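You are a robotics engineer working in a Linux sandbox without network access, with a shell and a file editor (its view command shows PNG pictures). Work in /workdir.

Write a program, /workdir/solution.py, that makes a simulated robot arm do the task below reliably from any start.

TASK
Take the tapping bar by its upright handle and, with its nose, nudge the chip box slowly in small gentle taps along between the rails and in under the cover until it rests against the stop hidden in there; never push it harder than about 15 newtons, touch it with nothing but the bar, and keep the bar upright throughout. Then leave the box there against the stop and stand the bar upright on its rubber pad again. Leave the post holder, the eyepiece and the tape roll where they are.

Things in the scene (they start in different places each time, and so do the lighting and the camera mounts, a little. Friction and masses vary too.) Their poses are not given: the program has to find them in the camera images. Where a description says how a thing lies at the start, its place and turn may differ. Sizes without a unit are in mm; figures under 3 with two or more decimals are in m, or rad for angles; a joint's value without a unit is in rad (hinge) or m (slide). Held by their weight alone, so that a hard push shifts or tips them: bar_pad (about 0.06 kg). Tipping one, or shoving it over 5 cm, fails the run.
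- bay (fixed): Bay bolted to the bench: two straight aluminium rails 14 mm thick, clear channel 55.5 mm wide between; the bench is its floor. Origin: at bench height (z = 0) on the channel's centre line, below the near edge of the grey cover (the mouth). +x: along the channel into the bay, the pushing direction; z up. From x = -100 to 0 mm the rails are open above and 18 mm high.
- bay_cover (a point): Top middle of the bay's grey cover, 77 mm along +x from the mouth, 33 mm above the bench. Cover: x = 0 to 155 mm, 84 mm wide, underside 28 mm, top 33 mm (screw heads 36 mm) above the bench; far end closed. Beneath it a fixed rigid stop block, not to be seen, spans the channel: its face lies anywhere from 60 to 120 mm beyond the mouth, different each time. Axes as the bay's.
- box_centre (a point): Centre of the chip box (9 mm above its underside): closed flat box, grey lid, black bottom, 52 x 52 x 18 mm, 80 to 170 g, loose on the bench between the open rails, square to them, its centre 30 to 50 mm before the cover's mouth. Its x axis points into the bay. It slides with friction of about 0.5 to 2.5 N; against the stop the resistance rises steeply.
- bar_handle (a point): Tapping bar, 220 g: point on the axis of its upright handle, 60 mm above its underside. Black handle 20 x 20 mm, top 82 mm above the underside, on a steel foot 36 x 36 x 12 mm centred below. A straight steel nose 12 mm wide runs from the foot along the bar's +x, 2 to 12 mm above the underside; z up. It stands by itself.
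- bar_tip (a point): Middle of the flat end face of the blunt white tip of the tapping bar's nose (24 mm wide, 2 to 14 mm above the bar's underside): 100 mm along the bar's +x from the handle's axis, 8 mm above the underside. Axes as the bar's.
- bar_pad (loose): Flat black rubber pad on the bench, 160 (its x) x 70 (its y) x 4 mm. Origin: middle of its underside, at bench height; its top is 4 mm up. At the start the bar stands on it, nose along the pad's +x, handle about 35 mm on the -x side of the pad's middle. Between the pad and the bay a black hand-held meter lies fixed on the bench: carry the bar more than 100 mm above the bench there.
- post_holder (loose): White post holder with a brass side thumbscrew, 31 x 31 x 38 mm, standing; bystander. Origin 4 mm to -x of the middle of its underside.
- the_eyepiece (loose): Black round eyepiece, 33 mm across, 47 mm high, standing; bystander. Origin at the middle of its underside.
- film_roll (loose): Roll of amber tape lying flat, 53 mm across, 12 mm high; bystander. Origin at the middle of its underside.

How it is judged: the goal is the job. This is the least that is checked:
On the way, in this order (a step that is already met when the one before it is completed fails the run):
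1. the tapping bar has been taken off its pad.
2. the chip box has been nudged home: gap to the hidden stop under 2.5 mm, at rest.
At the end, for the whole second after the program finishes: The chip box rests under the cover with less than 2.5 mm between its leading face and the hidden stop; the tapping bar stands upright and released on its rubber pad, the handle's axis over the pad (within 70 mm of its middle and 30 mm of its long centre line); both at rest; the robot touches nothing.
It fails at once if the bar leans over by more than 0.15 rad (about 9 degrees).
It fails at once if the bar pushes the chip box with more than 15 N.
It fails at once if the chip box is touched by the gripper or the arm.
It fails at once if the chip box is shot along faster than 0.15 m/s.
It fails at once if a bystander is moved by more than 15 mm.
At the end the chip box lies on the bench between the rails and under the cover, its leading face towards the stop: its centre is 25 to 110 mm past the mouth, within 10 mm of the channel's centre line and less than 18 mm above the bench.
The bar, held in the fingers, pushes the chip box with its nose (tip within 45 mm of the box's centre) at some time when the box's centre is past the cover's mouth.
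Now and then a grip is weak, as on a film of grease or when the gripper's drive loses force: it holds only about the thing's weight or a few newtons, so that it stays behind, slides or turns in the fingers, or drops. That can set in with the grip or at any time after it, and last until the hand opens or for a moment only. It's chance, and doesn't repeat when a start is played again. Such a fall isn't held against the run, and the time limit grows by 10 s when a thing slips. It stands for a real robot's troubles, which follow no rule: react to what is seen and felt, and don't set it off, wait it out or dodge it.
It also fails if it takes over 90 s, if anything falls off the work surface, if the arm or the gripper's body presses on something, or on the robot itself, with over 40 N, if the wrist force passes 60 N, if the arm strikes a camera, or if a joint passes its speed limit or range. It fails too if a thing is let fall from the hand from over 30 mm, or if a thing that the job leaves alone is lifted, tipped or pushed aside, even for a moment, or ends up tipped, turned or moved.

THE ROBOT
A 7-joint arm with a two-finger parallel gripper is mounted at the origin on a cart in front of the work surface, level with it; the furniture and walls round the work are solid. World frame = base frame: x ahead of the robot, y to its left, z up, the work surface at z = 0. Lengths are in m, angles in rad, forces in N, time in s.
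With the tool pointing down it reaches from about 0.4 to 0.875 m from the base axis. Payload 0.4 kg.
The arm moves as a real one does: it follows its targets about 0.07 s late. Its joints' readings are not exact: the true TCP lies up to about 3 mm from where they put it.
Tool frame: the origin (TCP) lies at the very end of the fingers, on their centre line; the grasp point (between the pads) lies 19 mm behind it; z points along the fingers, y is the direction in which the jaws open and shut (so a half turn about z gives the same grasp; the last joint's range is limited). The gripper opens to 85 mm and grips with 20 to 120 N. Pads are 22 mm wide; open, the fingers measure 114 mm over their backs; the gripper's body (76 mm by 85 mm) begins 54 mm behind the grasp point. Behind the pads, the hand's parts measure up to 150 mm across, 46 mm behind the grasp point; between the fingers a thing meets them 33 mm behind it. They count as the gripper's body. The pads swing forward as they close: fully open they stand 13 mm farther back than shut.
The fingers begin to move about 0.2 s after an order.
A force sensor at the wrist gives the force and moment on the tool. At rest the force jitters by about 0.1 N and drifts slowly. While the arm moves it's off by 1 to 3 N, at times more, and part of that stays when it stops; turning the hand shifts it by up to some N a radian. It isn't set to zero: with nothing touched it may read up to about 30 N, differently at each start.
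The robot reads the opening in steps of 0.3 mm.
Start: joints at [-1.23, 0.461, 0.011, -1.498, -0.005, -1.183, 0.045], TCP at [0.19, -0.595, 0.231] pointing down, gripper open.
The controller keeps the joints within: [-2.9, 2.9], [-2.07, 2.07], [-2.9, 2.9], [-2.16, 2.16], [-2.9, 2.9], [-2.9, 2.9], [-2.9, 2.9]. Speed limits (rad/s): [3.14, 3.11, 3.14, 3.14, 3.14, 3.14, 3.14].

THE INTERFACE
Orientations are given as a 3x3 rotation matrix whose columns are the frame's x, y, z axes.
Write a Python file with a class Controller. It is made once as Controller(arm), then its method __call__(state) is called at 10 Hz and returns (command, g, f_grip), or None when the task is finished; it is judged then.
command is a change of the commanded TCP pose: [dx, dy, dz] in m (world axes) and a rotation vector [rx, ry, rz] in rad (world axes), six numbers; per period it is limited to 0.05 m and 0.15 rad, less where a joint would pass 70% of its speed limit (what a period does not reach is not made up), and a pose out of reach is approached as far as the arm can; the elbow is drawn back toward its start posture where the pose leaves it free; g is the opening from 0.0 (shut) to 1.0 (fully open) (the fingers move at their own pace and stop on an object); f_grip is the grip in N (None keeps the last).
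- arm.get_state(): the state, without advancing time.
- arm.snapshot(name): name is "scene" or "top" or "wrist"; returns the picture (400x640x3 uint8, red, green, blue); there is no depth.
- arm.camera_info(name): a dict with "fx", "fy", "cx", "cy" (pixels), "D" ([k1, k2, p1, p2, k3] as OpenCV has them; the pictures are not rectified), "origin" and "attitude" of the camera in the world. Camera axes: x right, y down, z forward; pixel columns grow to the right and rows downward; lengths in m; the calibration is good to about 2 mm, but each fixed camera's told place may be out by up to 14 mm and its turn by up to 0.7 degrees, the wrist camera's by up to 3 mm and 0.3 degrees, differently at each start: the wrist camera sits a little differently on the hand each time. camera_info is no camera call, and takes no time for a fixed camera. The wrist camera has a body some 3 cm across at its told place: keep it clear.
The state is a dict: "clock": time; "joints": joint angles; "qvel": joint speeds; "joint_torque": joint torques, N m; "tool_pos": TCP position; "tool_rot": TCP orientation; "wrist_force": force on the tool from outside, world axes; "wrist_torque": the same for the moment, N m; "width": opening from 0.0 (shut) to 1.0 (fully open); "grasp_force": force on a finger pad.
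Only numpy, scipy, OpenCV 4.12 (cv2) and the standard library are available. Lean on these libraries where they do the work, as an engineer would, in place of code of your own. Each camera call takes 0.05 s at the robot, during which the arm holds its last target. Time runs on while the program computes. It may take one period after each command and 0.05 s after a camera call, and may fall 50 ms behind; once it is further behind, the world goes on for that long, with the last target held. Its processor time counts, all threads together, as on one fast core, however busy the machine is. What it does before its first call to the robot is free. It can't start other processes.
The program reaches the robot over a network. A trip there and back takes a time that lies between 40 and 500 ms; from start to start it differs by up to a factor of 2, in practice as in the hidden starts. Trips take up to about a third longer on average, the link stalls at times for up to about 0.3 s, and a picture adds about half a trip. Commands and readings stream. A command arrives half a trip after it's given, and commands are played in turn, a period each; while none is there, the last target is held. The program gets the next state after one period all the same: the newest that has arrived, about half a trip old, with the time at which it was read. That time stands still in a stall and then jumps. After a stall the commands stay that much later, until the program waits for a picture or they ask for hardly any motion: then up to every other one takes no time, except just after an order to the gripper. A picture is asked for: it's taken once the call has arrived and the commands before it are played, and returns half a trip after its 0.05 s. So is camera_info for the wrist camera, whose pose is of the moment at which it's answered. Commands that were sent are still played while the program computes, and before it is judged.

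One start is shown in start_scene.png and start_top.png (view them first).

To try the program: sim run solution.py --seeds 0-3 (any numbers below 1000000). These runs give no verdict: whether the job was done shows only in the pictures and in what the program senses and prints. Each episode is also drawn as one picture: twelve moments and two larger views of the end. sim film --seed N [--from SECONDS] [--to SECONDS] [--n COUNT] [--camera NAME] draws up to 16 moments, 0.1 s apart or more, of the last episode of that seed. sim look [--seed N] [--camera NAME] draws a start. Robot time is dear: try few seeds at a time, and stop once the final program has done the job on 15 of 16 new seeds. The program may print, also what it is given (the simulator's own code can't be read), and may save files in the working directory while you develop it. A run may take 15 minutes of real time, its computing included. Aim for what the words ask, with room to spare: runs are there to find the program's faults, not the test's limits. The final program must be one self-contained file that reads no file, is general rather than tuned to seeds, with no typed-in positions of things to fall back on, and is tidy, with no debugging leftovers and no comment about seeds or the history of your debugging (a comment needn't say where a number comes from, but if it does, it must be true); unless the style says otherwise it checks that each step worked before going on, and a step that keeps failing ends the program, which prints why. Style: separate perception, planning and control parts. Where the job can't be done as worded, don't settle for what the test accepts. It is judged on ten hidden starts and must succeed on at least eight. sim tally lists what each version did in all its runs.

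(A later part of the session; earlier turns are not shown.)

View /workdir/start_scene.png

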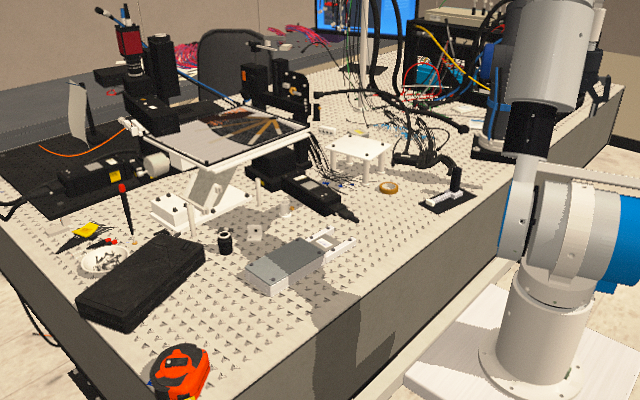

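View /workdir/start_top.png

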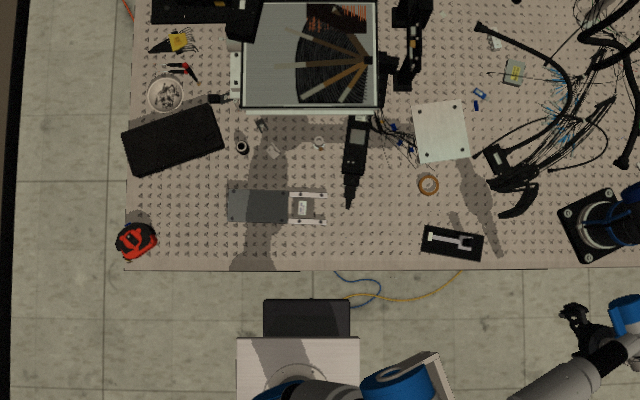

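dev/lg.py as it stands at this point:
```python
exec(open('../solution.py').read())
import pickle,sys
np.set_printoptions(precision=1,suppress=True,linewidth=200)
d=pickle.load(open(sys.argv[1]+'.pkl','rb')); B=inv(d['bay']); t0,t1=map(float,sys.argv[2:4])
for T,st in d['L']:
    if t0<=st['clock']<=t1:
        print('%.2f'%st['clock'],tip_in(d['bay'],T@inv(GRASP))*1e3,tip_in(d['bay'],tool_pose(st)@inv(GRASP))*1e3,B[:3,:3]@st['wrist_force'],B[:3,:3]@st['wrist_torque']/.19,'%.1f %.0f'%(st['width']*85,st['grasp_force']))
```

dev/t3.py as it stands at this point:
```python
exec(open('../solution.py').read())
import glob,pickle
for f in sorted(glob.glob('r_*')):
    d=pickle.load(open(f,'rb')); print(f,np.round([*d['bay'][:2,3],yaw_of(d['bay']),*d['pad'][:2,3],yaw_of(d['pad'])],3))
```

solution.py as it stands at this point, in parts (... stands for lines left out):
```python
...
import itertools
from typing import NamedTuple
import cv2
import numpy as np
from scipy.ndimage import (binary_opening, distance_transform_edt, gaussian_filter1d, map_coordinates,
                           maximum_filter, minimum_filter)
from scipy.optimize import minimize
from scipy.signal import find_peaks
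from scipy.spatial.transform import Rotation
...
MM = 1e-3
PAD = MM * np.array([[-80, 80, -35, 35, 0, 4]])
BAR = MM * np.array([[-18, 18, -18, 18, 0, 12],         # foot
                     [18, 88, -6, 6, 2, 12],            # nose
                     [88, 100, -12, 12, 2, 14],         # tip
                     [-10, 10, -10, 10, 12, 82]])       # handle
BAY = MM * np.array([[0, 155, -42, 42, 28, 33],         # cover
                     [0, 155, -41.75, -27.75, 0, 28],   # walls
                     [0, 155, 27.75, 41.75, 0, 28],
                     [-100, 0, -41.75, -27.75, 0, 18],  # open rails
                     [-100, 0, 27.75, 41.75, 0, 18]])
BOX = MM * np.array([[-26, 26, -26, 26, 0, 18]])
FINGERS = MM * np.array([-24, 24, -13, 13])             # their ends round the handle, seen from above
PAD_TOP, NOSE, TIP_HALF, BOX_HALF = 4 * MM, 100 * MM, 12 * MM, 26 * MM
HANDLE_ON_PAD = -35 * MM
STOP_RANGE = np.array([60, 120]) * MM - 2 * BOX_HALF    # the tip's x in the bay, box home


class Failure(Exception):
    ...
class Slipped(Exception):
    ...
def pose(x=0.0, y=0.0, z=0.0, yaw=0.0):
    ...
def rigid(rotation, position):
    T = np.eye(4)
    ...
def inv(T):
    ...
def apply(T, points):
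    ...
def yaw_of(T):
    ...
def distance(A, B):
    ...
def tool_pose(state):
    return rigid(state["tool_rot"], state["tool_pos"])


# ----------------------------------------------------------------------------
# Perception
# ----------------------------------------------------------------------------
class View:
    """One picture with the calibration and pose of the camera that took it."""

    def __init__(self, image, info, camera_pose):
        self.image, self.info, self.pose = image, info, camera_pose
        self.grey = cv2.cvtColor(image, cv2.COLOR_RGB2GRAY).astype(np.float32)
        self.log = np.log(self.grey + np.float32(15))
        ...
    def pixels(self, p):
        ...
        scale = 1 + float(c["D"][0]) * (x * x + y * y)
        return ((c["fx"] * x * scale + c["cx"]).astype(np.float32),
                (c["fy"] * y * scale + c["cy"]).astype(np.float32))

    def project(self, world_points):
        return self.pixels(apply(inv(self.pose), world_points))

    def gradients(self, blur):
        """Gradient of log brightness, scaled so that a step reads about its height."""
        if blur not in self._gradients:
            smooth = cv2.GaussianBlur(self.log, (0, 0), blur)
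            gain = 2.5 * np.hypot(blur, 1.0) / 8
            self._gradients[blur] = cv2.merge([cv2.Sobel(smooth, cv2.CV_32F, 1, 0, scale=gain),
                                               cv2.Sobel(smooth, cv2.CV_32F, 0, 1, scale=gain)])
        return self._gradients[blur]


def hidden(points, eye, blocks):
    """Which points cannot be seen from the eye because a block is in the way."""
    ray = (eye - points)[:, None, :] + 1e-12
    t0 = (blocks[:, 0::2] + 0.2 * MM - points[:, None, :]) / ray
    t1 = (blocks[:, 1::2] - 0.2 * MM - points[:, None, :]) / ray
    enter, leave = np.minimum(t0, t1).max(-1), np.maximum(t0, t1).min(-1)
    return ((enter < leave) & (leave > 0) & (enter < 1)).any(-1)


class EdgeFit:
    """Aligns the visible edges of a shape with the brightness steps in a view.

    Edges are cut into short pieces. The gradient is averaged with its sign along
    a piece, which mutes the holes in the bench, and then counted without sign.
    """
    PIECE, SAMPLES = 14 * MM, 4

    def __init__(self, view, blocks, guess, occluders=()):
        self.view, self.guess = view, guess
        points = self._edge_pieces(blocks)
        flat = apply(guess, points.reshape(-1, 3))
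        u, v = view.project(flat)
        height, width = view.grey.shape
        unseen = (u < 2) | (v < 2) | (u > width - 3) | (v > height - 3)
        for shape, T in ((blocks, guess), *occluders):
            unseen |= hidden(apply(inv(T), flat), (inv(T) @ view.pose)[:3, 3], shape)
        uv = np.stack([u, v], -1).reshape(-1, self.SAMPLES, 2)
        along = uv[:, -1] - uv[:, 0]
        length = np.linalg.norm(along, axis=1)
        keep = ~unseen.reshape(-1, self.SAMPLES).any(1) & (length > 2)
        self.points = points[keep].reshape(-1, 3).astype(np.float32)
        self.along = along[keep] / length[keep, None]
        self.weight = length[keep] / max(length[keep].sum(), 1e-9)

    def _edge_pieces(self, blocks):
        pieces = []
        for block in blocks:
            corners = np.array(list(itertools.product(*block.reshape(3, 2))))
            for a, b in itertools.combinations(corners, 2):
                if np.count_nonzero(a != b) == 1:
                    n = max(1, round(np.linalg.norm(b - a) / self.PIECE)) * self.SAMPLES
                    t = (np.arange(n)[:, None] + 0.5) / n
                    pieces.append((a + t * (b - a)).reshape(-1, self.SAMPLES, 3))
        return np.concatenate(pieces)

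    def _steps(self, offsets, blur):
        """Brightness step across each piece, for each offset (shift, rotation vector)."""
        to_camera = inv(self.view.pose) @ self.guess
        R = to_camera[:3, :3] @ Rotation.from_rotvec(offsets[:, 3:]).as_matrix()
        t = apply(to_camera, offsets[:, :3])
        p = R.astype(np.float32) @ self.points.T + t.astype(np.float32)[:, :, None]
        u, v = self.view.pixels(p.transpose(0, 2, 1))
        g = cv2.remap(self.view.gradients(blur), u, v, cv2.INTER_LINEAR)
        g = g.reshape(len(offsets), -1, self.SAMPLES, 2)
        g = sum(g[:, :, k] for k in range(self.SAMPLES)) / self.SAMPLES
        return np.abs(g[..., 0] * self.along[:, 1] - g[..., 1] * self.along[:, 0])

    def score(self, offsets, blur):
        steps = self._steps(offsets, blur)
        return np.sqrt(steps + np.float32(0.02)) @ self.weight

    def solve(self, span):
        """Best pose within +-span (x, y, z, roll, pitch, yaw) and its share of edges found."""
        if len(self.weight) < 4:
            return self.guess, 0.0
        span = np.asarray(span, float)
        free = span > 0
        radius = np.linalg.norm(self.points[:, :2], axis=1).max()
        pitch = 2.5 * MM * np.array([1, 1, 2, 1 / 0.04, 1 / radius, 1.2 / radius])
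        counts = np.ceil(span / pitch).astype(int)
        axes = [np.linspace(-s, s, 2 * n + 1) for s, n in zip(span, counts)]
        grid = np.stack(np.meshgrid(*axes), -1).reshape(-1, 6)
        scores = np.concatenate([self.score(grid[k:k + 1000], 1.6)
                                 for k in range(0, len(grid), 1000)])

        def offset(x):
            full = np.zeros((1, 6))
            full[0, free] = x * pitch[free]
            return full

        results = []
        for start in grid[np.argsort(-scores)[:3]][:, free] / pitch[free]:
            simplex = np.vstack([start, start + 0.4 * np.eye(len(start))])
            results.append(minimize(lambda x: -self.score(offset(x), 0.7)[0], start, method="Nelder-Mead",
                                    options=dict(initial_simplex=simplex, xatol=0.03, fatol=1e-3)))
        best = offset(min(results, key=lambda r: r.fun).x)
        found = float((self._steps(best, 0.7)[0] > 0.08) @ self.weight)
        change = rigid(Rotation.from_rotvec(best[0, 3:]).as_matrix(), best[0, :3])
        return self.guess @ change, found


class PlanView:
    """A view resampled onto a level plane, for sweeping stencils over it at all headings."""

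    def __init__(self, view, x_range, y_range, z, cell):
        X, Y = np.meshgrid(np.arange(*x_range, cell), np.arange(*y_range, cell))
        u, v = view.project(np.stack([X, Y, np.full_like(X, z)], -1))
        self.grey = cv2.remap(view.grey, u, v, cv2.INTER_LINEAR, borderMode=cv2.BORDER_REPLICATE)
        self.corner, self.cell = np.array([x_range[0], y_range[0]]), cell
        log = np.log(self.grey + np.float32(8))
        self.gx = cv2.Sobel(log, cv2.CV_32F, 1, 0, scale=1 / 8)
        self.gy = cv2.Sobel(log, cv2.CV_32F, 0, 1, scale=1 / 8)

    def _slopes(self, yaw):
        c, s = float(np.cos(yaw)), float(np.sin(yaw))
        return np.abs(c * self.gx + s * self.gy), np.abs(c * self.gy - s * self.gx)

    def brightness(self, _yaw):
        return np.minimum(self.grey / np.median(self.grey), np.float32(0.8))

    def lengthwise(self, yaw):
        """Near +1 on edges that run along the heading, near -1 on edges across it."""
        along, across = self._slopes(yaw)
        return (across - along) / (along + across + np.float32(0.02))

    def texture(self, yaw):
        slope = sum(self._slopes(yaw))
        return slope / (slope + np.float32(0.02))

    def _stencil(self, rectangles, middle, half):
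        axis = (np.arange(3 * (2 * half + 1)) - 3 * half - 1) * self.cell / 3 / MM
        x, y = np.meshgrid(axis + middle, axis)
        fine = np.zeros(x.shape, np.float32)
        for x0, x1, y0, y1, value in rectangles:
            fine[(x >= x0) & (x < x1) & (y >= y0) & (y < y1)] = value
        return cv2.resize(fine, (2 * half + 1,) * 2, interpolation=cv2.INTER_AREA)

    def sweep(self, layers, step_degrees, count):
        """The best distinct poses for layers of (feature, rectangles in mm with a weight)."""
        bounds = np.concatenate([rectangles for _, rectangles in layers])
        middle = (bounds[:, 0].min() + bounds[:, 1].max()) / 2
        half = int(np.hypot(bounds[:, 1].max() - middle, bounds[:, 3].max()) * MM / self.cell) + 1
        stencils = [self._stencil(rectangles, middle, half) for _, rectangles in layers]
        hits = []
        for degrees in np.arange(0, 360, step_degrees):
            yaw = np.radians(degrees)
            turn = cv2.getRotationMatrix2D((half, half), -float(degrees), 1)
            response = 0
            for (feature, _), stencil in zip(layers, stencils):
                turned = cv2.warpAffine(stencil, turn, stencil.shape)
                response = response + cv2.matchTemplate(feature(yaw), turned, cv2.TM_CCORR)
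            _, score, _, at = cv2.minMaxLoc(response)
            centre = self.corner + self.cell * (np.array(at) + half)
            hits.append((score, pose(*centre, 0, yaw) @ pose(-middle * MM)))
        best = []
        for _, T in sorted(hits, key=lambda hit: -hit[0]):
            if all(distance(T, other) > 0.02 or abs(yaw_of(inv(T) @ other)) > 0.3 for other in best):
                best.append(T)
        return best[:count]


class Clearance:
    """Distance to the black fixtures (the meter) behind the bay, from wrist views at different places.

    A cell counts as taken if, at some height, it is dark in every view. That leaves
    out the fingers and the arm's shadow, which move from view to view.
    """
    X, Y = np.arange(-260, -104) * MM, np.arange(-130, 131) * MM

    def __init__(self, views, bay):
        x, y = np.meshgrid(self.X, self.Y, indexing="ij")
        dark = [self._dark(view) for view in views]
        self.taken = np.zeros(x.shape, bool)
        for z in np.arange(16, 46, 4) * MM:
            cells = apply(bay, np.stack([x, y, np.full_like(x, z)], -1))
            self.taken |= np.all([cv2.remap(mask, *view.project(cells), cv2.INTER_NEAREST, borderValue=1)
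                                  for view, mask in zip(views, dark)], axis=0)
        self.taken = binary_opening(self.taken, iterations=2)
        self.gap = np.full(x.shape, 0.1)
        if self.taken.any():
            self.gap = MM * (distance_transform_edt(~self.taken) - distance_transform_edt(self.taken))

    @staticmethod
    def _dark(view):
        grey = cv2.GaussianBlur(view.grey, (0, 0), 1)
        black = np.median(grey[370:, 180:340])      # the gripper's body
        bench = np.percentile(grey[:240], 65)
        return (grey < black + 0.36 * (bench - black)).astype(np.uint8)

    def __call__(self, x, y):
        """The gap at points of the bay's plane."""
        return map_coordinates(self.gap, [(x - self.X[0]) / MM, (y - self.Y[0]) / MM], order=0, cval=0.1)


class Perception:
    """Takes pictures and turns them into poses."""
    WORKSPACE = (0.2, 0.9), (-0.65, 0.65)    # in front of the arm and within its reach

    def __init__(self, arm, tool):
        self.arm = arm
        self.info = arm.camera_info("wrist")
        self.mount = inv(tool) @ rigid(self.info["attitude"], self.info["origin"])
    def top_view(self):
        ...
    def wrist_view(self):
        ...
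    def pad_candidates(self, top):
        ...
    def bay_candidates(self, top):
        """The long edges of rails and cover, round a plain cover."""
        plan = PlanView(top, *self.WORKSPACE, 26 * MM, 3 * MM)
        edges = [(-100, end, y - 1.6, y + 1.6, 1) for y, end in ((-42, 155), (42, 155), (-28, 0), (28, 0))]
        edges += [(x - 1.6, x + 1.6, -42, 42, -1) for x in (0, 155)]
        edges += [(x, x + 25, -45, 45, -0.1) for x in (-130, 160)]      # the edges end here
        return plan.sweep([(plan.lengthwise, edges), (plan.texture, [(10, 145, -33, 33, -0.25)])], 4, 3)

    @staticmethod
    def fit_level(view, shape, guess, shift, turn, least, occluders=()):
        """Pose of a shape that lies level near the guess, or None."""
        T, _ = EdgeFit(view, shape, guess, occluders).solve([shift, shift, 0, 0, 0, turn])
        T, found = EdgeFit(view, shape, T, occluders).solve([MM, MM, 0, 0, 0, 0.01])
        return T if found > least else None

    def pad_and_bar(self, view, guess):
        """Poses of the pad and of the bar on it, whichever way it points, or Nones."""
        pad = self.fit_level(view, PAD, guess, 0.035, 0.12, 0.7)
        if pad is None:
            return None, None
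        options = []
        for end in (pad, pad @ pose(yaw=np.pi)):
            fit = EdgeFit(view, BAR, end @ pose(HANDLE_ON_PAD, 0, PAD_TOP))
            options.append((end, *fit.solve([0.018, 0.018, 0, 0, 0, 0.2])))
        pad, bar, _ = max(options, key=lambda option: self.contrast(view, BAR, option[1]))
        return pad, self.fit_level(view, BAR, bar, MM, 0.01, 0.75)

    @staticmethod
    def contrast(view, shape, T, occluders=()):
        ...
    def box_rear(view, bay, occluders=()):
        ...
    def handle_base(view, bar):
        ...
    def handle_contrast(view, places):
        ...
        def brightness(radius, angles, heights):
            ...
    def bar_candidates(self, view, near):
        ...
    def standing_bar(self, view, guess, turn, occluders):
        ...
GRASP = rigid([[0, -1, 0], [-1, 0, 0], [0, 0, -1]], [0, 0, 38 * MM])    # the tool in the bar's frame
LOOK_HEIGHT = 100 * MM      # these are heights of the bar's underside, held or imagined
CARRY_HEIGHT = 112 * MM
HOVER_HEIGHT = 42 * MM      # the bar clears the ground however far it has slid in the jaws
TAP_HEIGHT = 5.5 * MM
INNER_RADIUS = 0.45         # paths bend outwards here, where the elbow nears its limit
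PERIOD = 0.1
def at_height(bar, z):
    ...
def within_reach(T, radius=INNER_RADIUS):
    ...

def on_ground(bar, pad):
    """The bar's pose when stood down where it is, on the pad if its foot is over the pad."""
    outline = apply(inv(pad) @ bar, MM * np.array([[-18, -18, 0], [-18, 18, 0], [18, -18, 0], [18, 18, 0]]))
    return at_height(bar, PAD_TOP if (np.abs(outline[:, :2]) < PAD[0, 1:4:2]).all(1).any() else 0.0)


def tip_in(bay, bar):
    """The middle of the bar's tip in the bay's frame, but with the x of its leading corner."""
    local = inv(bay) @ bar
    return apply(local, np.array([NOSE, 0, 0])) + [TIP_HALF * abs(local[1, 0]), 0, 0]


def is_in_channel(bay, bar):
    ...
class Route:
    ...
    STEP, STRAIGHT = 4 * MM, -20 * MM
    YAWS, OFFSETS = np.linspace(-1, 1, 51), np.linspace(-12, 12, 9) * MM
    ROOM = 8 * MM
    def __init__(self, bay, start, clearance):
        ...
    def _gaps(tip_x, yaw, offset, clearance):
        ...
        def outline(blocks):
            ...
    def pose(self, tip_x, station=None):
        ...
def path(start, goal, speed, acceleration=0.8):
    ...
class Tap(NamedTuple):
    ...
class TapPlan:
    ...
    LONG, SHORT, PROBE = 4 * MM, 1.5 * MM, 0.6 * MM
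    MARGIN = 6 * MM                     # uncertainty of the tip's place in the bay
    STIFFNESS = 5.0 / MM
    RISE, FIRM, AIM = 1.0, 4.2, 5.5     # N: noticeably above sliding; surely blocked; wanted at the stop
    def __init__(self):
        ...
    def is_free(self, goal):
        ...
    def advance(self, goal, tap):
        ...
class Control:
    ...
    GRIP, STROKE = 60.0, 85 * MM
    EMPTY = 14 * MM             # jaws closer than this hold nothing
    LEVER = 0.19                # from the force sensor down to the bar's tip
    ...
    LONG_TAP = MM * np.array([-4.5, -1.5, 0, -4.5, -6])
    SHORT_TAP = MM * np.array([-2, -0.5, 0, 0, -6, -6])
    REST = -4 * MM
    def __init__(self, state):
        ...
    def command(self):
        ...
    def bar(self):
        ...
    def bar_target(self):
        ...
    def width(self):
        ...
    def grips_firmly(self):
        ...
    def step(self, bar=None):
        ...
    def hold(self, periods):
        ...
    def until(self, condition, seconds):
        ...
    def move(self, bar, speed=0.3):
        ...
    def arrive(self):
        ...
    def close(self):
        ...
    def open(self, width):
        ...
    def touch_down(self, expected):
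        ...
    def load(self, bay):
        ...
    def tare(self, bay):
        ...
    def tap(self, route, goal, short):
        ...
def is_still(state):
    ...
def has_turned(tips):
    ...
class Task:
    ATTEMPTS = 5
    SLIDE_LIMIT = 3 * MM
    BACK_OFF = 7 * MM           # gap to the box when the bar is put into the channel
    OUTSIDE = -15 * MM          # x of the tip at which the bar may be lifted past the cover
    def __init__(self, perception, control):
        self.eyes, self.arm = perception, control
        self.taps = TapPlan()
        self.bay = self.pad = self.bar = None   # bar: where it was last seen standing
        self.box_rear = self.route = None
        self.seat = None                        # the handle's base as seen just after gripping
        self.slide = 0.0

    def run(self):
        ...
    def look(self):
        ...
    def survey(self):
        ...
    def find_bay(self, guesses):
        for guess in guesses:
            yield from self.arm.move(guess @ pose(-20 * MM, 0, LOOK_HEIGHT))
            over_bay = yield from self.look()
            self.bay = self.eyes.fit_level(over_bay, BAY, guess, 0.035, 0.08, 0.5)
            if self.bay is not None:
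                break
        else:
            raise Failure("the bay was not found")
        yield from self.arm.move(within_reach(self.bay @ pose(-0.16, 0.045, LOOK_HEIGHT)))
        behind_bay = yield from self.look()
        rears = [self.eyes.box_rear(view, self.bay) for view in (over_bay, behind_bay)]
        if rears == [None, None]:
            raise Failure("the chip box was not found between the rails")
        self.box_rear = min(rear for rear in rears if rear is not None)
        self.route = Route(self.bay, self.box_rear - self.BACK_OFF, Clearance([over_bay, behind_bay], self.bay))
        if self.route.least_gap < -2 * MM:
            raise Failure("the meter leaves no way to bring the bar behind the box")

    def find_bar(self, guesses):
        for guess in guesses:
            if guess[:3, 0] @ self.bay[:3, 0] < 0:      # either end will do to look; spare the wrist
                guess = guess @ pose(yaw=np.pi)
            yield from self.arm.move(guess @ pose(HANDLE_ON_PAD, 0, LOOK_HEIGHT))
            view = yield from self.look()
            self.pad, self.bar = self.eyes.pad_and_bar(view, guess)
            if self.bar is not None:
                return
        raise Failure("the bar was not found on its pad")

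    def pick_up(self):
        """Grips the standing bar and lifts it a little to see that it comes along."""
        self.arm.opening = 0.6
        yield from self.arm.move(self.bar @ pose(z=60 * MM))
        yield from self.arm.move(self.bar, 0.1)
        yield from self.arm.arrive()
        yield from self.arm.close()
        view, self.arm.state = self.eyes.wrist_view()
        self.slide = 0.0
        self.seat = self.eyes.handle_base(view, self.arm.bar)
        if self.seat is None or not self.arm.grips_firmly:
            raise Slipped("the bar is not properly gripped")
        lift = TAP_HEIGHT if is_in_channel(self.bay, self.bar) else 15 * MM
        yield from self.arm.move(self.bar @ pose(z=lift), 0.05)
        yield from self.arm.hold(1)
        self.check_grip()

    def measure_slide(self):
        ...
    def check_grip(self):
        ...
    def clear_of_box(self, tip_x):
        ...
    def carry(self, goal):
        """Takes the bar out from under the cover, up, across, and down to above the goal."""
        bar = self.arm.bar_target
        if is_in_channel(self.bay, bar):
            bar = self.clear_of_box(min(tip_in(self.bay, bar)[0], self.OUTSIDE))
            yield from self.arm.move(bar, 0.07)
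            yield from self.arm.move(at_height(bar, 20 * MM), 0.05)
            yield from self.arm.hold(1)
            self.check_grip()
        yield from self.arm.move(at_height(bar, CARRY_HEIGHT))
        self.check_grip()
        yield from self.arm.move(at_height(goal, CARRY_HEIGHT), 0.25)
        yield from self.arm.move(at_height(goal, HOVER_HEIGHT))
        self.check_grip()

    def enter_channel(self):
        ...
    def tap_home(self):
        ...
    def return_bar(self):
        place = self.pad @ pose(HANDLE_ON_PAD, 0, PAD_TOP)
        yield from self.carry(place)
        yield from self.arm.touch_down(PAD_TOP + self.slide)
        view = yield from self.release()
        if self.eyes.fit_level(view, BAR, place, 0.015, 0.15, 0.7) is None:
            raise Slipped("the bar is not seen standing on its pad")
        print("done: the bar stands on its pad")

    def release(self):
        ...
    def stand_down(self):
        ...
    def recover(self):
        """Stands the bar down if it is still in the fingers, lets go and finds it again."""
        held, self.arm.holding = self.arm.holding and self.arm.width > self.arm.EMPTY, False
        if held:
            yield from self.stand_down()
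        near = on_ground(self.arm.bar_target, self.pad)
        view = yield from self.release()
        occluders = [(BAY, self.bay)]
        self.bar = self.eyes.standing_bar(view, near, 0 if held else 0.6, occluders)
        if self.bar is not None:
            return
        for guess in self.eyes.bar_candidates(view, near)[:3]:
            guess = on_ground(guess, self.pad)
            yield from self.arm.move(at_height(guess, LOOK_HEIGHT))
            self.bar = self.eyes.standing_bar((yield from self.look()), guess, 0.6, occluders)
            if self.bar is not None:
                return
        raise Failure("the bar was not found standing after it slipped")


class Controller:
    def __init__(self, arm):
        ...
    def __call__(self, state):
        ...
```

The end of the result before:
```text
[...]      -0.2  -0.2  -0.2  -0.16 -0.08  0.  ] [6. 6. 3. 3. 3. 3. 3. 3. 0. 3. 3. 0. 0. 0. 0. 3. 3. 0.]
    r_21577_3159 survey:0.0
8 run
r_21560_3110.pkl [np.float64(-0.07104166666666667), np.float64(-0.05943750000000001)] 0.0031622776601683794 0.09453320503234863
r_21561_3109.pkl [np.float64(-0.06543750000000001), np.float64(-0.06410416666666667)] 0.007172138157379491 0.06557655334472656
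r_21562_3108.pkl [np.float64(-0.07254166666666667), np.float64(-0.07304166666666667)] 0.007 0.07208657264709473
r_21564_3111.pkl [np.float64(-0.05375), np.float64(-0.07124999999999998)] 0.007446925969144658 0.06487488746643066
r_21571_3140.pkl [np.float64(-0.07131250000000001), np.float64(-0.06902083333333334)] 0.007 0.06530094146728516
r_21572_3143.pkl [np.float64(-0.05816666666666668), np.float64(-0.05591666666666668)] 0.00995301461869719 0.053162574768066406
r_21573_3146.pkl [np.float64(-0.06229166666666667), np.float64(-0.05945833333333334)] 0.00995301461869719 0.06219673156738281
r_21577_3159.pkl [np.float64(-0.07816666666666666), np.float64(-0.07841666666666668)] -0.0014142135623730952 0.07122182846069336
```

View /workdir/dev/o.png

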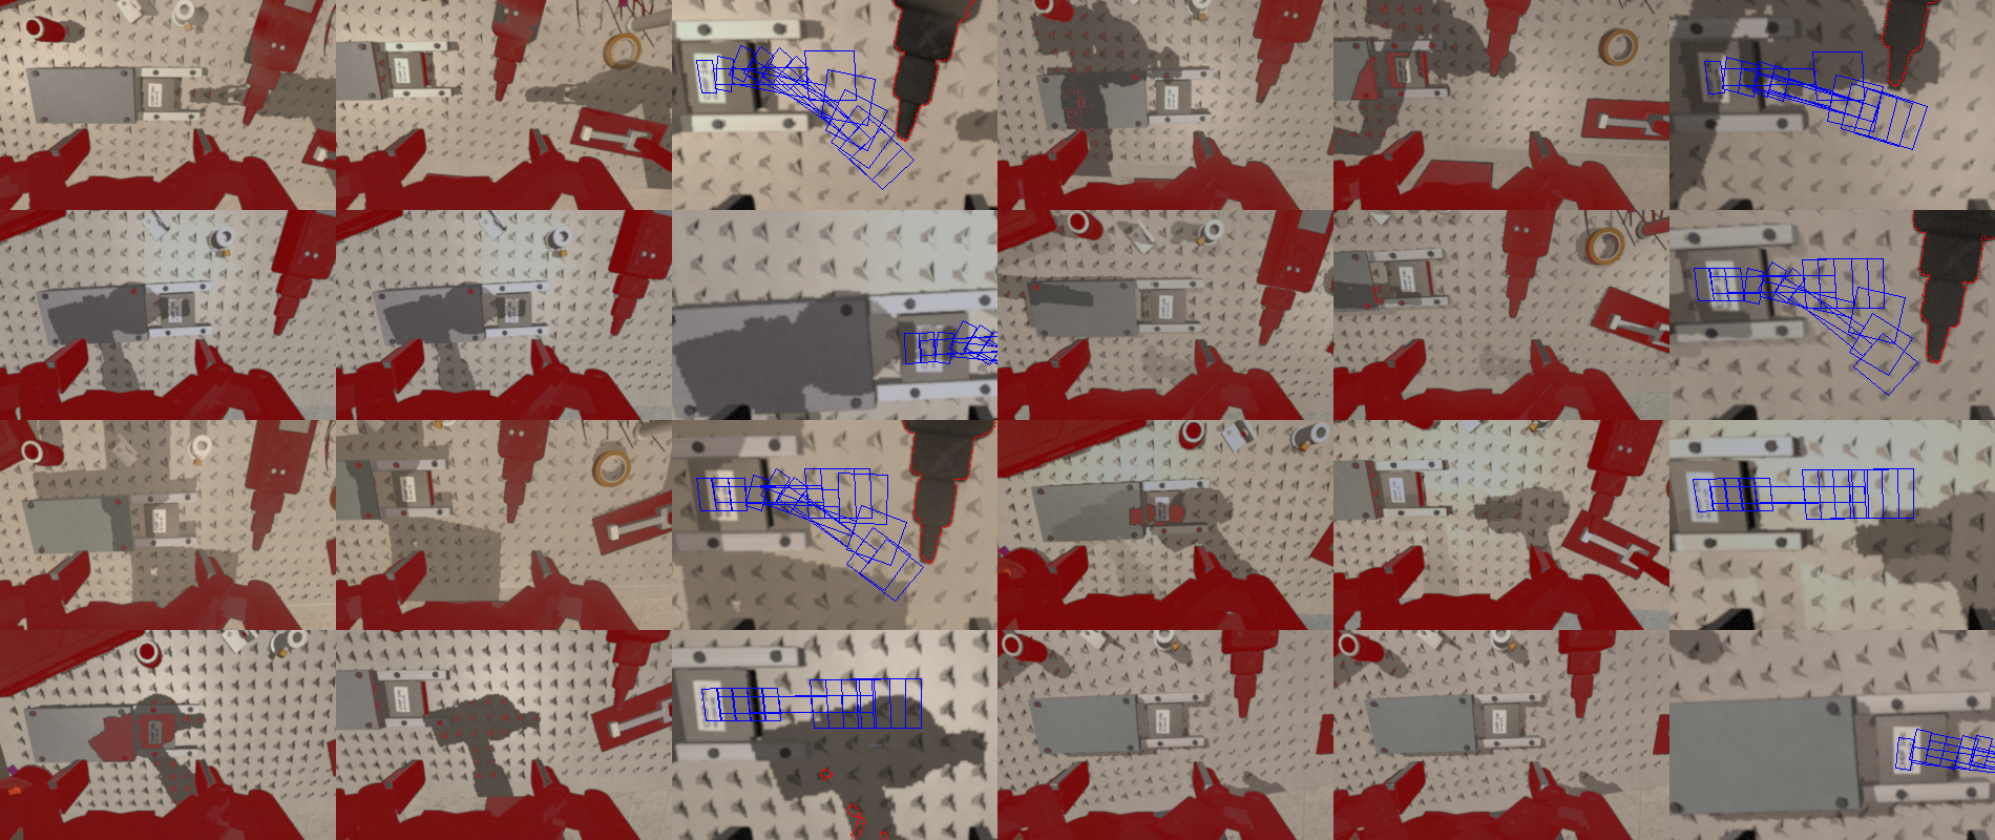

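```bash
cd /workdir/dev; python3 - <<'E'
s=open('../solution.py').read()
def sub(a,b,new):
    global s
    i=s.index(a); j=s.index(b,i); s=s[:i]+new+s[j:]
sub("    @staticmethod\n    def box_rear","    @staticmethod\n    def handle_base",'''    @staticmethod
    def box_rear(view, bay):
        """The x at which the box's black trailing face meets the floor, seen from behind, or None."""
        xs = np.arange(-95, -35, 0.25) * MM
        x, y = np.meshgrid(xs, np.linspace(-18, 18, 37) * MM)
        floor = apply(bay, np.stack([x, y, np.zeros_like(x)], -1))
        profile = np.median(cv2.remap(view.log, *view.project(floor), cv2.INTER_LINEAR), axis=0)
        profile = gaussian_filter1d(profile, 3)
        darkest = profile.argmin()
        level = np.median(profile[max(darkest - 60, 0):max(darkest - 20, 1)])
        if level - profile[darkest] < 0.25:
            return None
        return xs[np.flatnonzero(profile[:darkest] > (level + profile[darkest]) / 2)[-1]]

''')
s=s.replace('''        rears = [self.eyes.box_rear(view, self.bay) for view in (over_bay, behind_bay)]
        if rears == [None, None]:''','''        self.box_rear = self.eyes.box_rear(behind_bay, self.bay)
        if self.box_rear is None:''').replace("        self.box_rear = min(rear for rear in rears if rear is not None)\n","")
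s=s.replace("BOX = MM * np.array([[-26, 26, -26, 26, 0, 18]])\n","")
s=s.replace('''        return (grey < black + 0.36 * (bench - black)).astype(np.uint8)''','''        mask = (grey < black + 0.36 * (bench - black)).astype(np.uint8)
        _, labels, stats, _ = cv2.connectedComponentsWithStats(mask, connectivity=4)
        return mask & (stats[labels, cv2.CC_STAT_AREA] > 600)       # without the bench's holes''')
open('../solution.py','w').write(s)
E
cat > t7.py <<'E'
exec(open('../solution.py').read())
import glob,pickle,sys,time
o=[]
for f in sorted(glob.glob('r_*'))[-8:]:
    d=pickle.load(open(f,'rb')); vs=[View(*v[:3]) for v in d['V']]; bay=d['bay']
    k=[i for i,v in enumerate(d['V']) if -.2<(inv(bay)@tool_pose(v[3]))[0,3]<-.12][-1]; v=vs[k]
    x=Perception.box_rear(v,bay); c=Clearance([vs[k-1],v],bay); r=Route(bay,x-.007,c); print(f,len(vs),x,r.least_gap,r.yaws[0],[round(float(np.abs(w[3]['qvel']).max()),3) for w in d['V']])
    im=cv2.resize(v.image,None,fx=3,fy=3,interpolation=cv2.INTER_CUBIC)
    for z in (0,.018):
        q=np.stack(v.project(apply(bay,np.array([[x,-.026,z],[x,.026,z]]))),-1)*3+1
        cv2.polylines(im,[q.round().astype(np.int32)],False,(255,0,0))
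    o.append(im[200:650,250:730])
    if '3143' in f: p=cv2.resize(vs[-1].image[20:245,80:400],None,fx=3,fy=3)[:450*2]
im=np.vstack([np.hstack(o[:4]),np.hstack(o[4:])]); pp=np.zeros((p.shape[0],im.shape[1],3),np.uint8); pp[:,:p.shape[1]]=p
cv2.imwrite('o.png',np.vstack([im,pp])[...,::-1])
E
python3 t7.py
```

View /workdir/dev/o.png

```text
r_21560_3110.pkl 3 -0.05825 0.0028284271247461905 -0.72 [0.003, 0.031, 0.017]
r_21561_3109.pkl 3 -0.06375 0.007211102550927978 -0.31999999999999995 [0.008, 0.016, 0.01]
r_21562_3108.pkl 4 -0.06775 0.007 -0.6 [0.045, 0.006, 0.012, 0.002]
r_21564_3111.pkl 3 -0.07050000000000001 0.007699209908541639 -0.72 [0.025, 0.024, 0.015]
r_21571_3140.pkl 3 -0.068 0.007533187758772055 -0.72 [0.025, 0.029, 0.01]
r_21572_3143.pkl 3 -0.05575 0.00995301461869719 0.0 [0.016, 0.01, 0.002]
r_21573_3146.pkl 3 -0.059250000000000004 0.00995301461869719 0.0 [0.025, 0.019, 0.006]
r_21577_3159.pkl 4 -0.06475 0.005245201987768139 -0.24 [0.045, 0.01, 0.023, 0.015]
```

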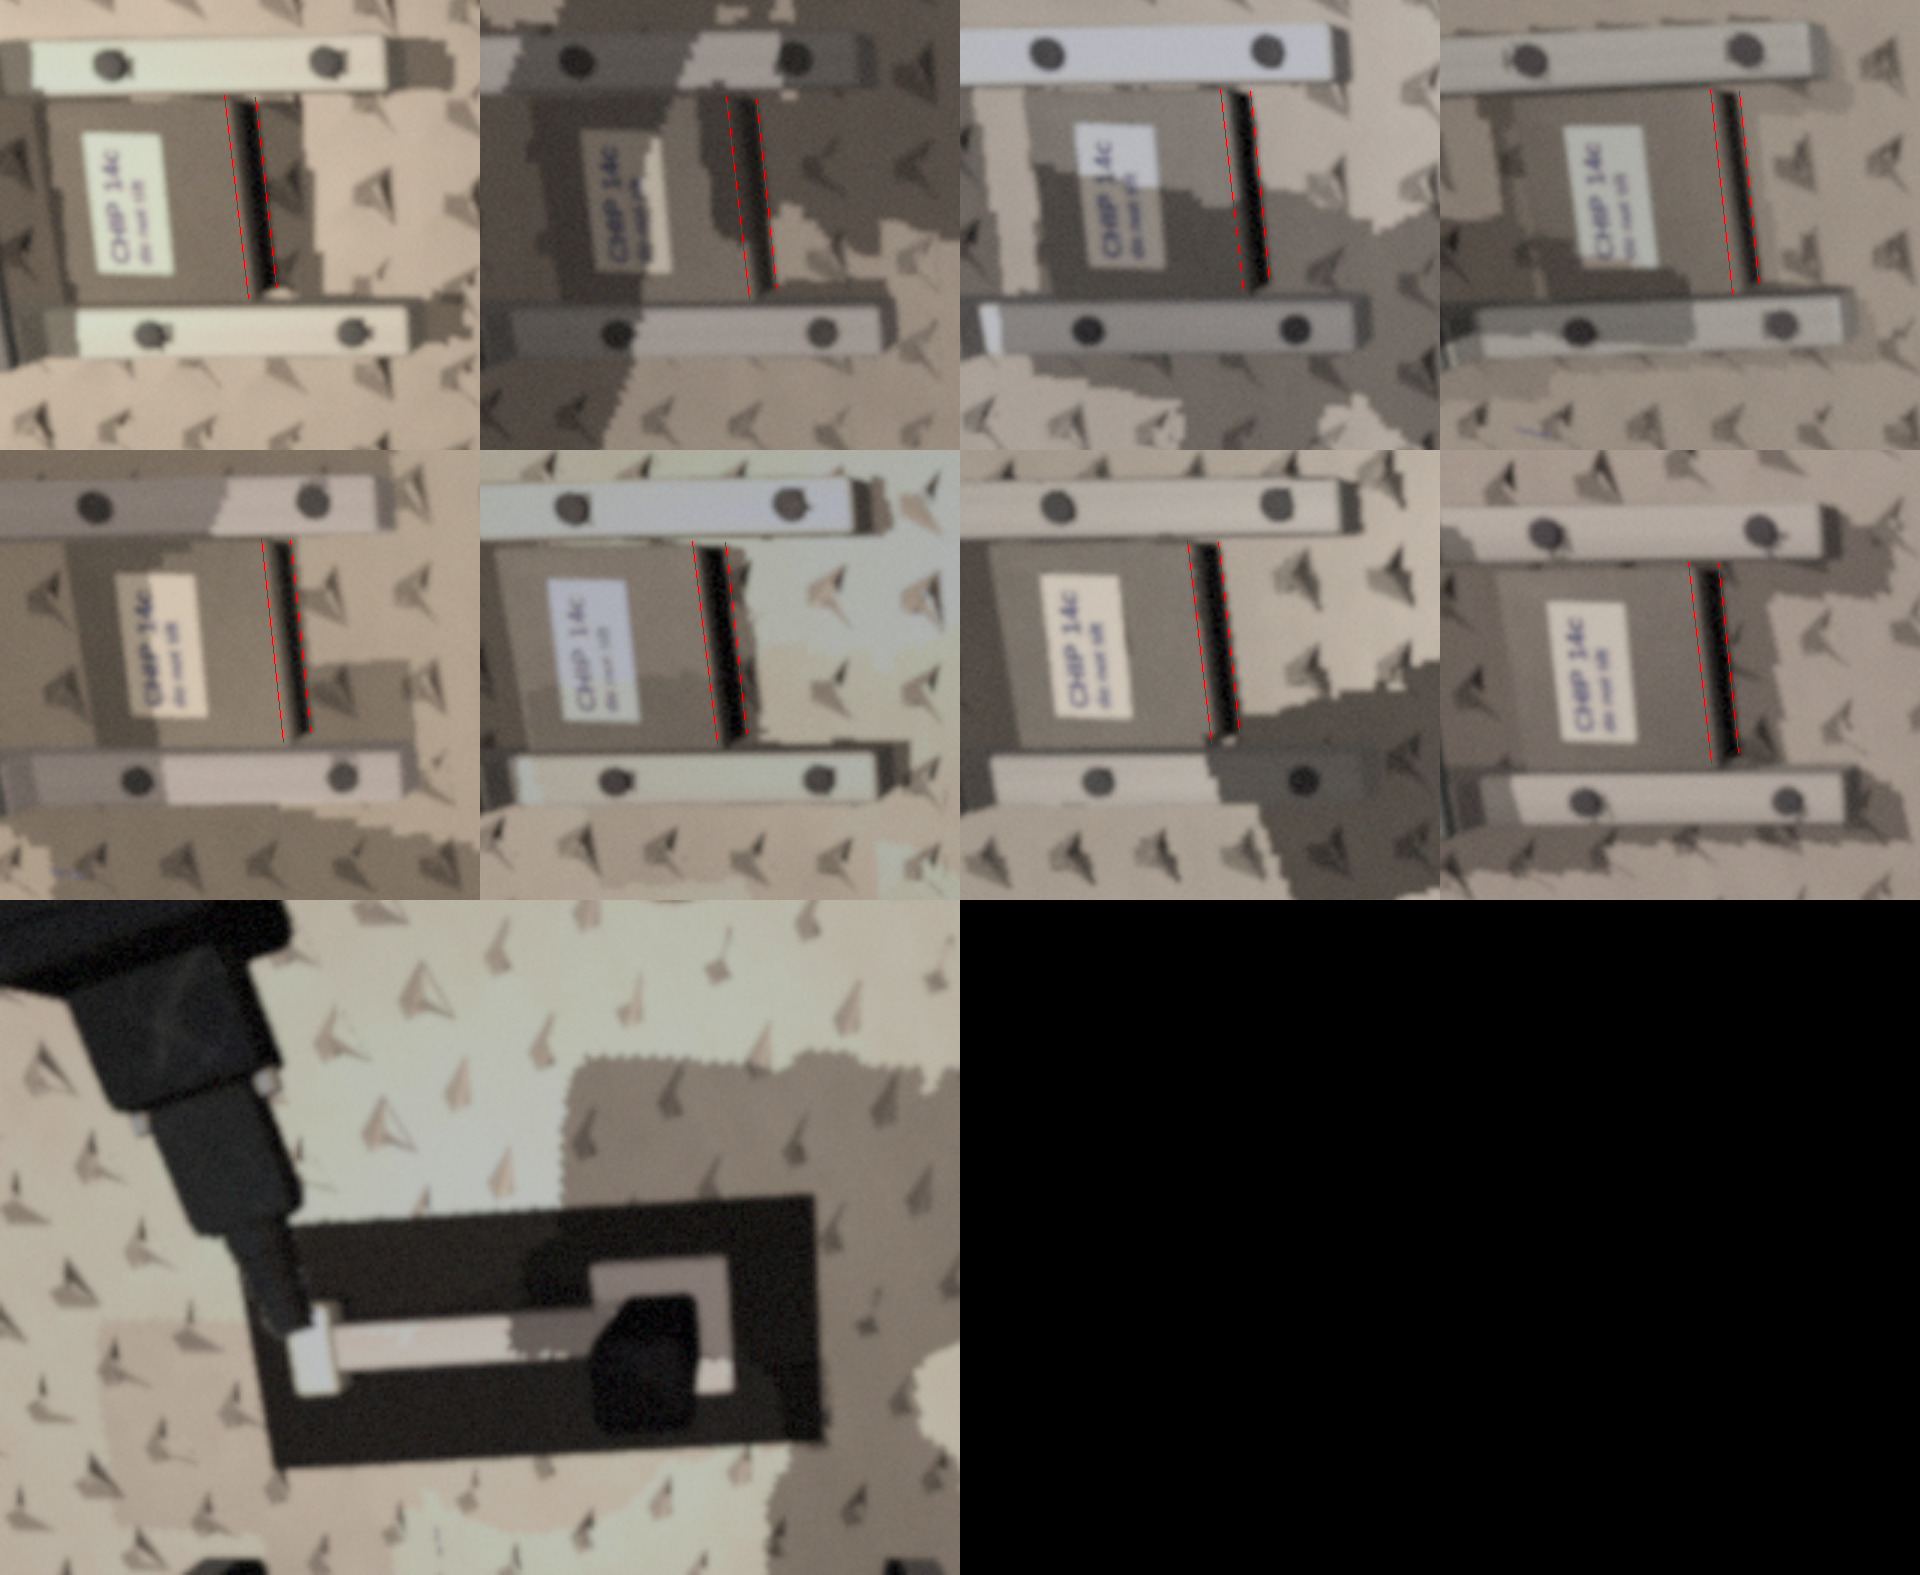

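```bash
cd /workdir/dev; python3 lg.py r_21086_1890 38.8 42.3; python3 - <<'E'
s=open('../solution.py').read()
def sub(a,b,new):
    global s
    i=s.index(a); j=s.index(b,i); s=s[:i]+new+s[j:]
i=s.index("    @staticmethod\n    def _dark"); j=s.index("    def __call__(self, x, y)")
s=s[:i]+s[j:]
s=s.replace("dark = [self._dark(view) for view in views]","dark = [view.dark() for view in views]")
s=s.replace('''    def gradients(self, blur):''','''    def dark(self):
        """Mask of the large black things in a wrist picture."""
        grey = cv2.GaussianBlur(self.grey, (0, 0), 1)
        black = np.median(grey[370:, 180:340])      # the gripper's body
        bench = np.percentile(grey[:FINGER_ROW], 65)
        mask = (grey < black + 0.36 * (bench - black)).astype(np.uint8)
        _, labels, stats, _ = cv2.connectedComponentsWithStats(mask, connectivity=4)
        return mask & (stats[labels, cv2.CC_STAT_AREA] > 600)

    def gradients(self, blur):''')
s=s.replace('''class View:''','''FINGER_ROW = 232            # the gripper shows only below this row of a wrist picture


class View:''')
s=s.replace('''    @staticmethod
    def contrast(''','''    @staticmethod
    def overhang_side(view, pad):
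        """The side (sign of y) from which the meter reaches over the pad's front end, or 0."""
        x, y = np.meshgrid(np.arange(30, 110) * MM, np.arange(-60, 61) * MM)
        u, v = view.project(apply(pad, np.stack([x, y, np.full_like(x, PAD_TOP)], -1)))
        beside_pad = (x > PAD[0, 1] + 6 * MM) | (np.abs(y) > PAD[0, 3] + 6 * MM)
        meter = (cv2.remap(view.dark(), u, v, cv2.INTER_NEAREST) > 0) & beside_pad & (v < FINGER_ROW)
        return np.sign(y[meter].mean()) if meter.sum() > 100 else 0

    @staticmethod
    def contrast(''')
s=s.replace('''def tip_in(''','''def parking_pose(pad, overhang_side):
    """Where on the pad the bar leaves and lands vertically: drawn back and turned from an overhang."""
    if not overhang_side:
        return pad @ pose(HANDLE_ON_PAD, 0, PAD_TOP)
    return pad @ pose(-56 * MM, -overhang_side * 6 * MM, PAD_TOP, -overhang_side * 0.15)


def tip_in(''')
s=s.replace('''            if self.bar is not None:
                return
        raise Failure("the bar was not found on its pad")''','''            if self.bar is not None:
                self.overhang = self.eyes.overhang_side(view, self.pad)
                self.parking = parking_pose(self.pad, self.overhang)
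                return
        raise Failure("the bar was not found on its pad")''')
s=s.replace("        self.box_rear = self.route = None\n","        self.box_rear = self.route = self.parking = None\n        self.overhang = 0\n")
sub("        lift = TAP_HEIGHT if","        yield from self.arm.hold(1)",'''        if self.overhang and distance(self.bar, self.parking) < 0.04:
            yield from self.arm.move(self.bar @ pose(z=1.5 * MM))
            self.bar = self.parking
            yield from self.arm.move(self.bar @ pose(z=1.5 * MM), 0.04)
        lift = TAP_HEIGHT if is_in_channel(self.bay, self.bar) else 15 * MM
        yield from self.arm.move(self.bar @ pose(z=lift), 0.05)
''')
s=s.replace('''        place = self.pad @ pose(HANDLE_ON_PAD, 0, PAD_TOP)
        yield from self.carry(place)''','''        yield from self.carry(self.parking)''').replace("BAR, place, 0.015","BAR, self.parking, 0.015")
open('../solution.py','w').write(s)
E
cat > t8.py <<'E'
exec(open('../solution.py').read())
import glob,pickle
P=Perception.__new__(Perception)
for f in sorted(glob.glob('r_*')):
    d=pickle.load(open(f,'rb'))
    k=[i for i,v in enumerate(d['V']) if distance(tool_pose(v[3]),d['pad'])<.16 and v[3]['width']>.9][-1]
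    print(f,d['pad'][:2,3].round(3),P.overhang_side(View(*d['V'][k][:3]),d['pad']),end=' | ')
E
python3 t8.py
```

```text
38.88 [-317.    39.4   39.5] [-317.1   39.7   42. ] [ 1.4 -5.8 -3.9] [1.  0.1 0.8] 19.2 59
39.19 [-317.    39.4   33.2] [-316.9   39.5   41.5] [ 1.3 -5.9 -3.8] [1.  0.1 0.9] 19.2 59
39.27 [-317.    39.4   25.1] [-317.1   39.4   41.3] [ 1.6 -6.2 -3.8] [1.1 0.1 0.8] 19.2 59
39.38 [-317.    39.4   17. ] [-317.6   38.5   40.1] [ 2.  -6.5 -3.4] [1.1 0.  0.8] 19.2 59
39.49 [-317.    39.4   10.7] [-318.2   37.7   34.5] [ 1.9 -6.2 -3.4] [1.  0.1 0.8] 19.2 59
39.49 [-317.    39.4    8.2] [-318.2   37.7   34.5] [ 1.9 -6.2 -3.4] [1.  0.1 0.8] 19.2 59
39.69 [-317.    39.4    8.2] [-317.3   40.1   17.3] [ 0.6 -5.4 -5.2] [1.1 0.  0.9] 19.2 59
39.79 [-317.    39.4    8.2] [-317.8   39.5   14.8] [ 2.  -6.1 -2.7] [1.  0.2 0.8] 19.2 59
39.88 [-317.    39.4    8.2] [-317.8   39.1   11.2] [ 1.  -5.5 -4.3] [1.  0.1 0.8] 19.2 59
39.98 [-317.    39.4    6.7] [-317.1   39.6    8.5] [ 1.7 -5.7 -4.4] [1.1 0.  0.8] 19.2 59
40.10 [-317.    39.4    5.2] [-317.    39.4    8.4] [ 1.1 -5.8 -4.2] [1.1 0.1 0.8] 19.2 59
40.17 [-317.    39.4    5.2] [-316.9   39.1    8.4] [ 1.8 -6.  -4. ] [ 1.  -0.   0.8] 19.2 59
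40.29 [-317.    39.4    5.2] [-317.    39.2    7.9] [ 1.1 -5.6 -4.1] [1.  0.1 0.8] 19.2 59
40.39 [-317.    39.4    5.2] [-317.3   38.8    7.4] [ 1.3 -5.9 -3.8] [1.1 0.1 0.8] 19.2 59
40.49 [-317.    39.4    5.2] [-317.4   38.8    6.8] [ 1.4 -5.8 -3.9] [1.1 0.1 0.8] 19.2 59
40.60 [-317.    39.4    5.2] [-317.4   39.     6.5] [ 1.3 -5.7 -4.1] [1.  0.1 0.8] 19.2 59
40.69 [-317.    39.4    4.6] [-317.4   39.     6.3] [ 1.5 -5.8 -4.1] [1.1 0.  0.8] 19.2 59
40.80 [-317.    39.4    4. ] [-317.4   39.1    6.2] [ 1.4 -5.6 -3.9] [1.  0.1 0.8] 19.2 59
40.90 [-317.    39.4    4. ] [-317.4   39.2    6. ] [ 1.6 -5.8 -4.1] [1.  0.1 0.8] 19.2 59
40.98 [-317.    39.4    4. ] [-317.4   39.2    5.8] [ 1.4 -5.6 -3.9] [1.  0.1 0.8] 19.2 59
41.10 [-317.    39.4    4. ] [-317.4   39.1    5.3] [ 1.5 -5.5 -4.1] [0.9 0.1 0.8] 19.2 59
41.18 [-317.    39.4    4. ] [-317.3   39.2    4.7] [ 1.4 -6.  -3.8] [1.  0.1 0.8] 19.2 59
41.29 [-317.    39.4    4. ] [-317.3   39.3    4.5] [ 1.4 -5.7 -3.8] [1.  0.1 0.8] 19.2 59
41.33 [-317.    39.4    4. ] [-317.3   39.3    4.5] [ 1.5 -5.8 -3.9] [1.  0.1 0.8] 19.2 59
41.48 [-317.    39.4    3.3] [-317.3   39.4    4.3] [ 1.5 -5.9 -4. ] [1.  0.1 0.8] 19.2 59
41.60 [-317.    39.4    2.6] [-317.2   39.5    4.1] [ 1.6 -5.8 -3.9] [1.  0.1 0.8] 19.2 59
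41.70 [-317.    39.4    2.6] [-317.2   39.6    4. ] [ 1.6 -5.6 -3.9] [1.  0.1 0.8] 19.2 59
41.79 [-317.    39.4    2.6] [-317.2   39.6    3.9] [ 2.  -5.2 -0.5] [ 1.6 -0.8  0.8] 19.2 60
41.89 [-317.    39.4    2.6] [-317.3   39.5    3.9] [ 3.4 -3.8  5.7] [ 2.8 -2.7  0.8] 19.2 60
42.00 [-317.    39.4    2.6] [-317.3   39.5    3.9] [ 4.7 -2.8 11.1] [ 3.9 -4.3  0.9] 19.2 61
42.09 [-317.    39.4    2.6] [-317.3   39.5    3.9] [ 5.9 -1.9 14.9] [ 4.7 -5.3  0.9] 19.2 62
42.19 [-317.    39.4    2.6] [-317.4   39.5    3.9] [ 6.9 -1.  18.8] [ 5.5 -6.5  0.9] 19.2 62
42.30 [-317.    39.4    2.6] [-317.7   38.9    3.2] [ 1.3 -6.3 -1.7] [1.  0.  0.8] 33.8 0
r_20513_1375.pkl [ 0.434 -0.307] 0 | r_20521_1379.pkl [ 0.42  -0.238] 0 | r_20670_1509.pkl [ 0.402 -0.314] 0 | r_20670_1511.pkl [ 0.462 -0.187] -1.0 | r_20673_1508.pkl [ 0.423 -0.28 ] 0 | r_20689_1541.pkl [ 0.441 -0.347] 0 | r_20704_1550.pkl [ 0.438 -0.22 ] -1.0 | r_20833_1678.pkl [ 0.462 -0.187] -1.0 | r_20849_1680.pkl [ 0.402 -0.314] 0 | r_20851_1679.pkl [ 0.423 -0.281] 0 | r_20852_1677.pkl [ 0.404 -0.279] 0 | r_20892_1710.pkl [ 0.441 -0.347] 0 | r_20892_1718.pkl [ 0.438 -0.22 ] -1.0 | r_21043_1829.pkl [ 0.407 -0.342] 0 | r_21046_1828.pkl [ 0.408 -0.236] 0 | r_21059_1830.pkl [ 0.435 -0.373] 0 | r_21086_1876.pkl [ 0.383 -0.253] 0 | r_21086_1890.pkl [ 0.407 -0.291] 0 | r_21100_1873.pkl [ 0.386 -0.354] 0 | r_21180_2032.pkl [ 0.411 -0.364] 0 | r_21181_2031.pkl [ 0.474 -0.36 ] 0 | r_21560_3110.pkl [ 0.43  -0.341] 0 | r_21561_3109.pkl [ 0.412 -0.363] 0 | r_21562_3108.pkl [ 0.474 -0.359] 0 | r_21564_3111.pkl [ 0.464 -0.348] 0 | r_21571_3140.pkl [ 0.47  -0.349] 0 | r_21572_3143.pkl [ 0.452 -0.181] -1.0 | r_21573_3146.pkl [ 0.462 -0.187] -1.0 | r_21577_3159.pkl [ 0.408 -0.342] 0 |
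```

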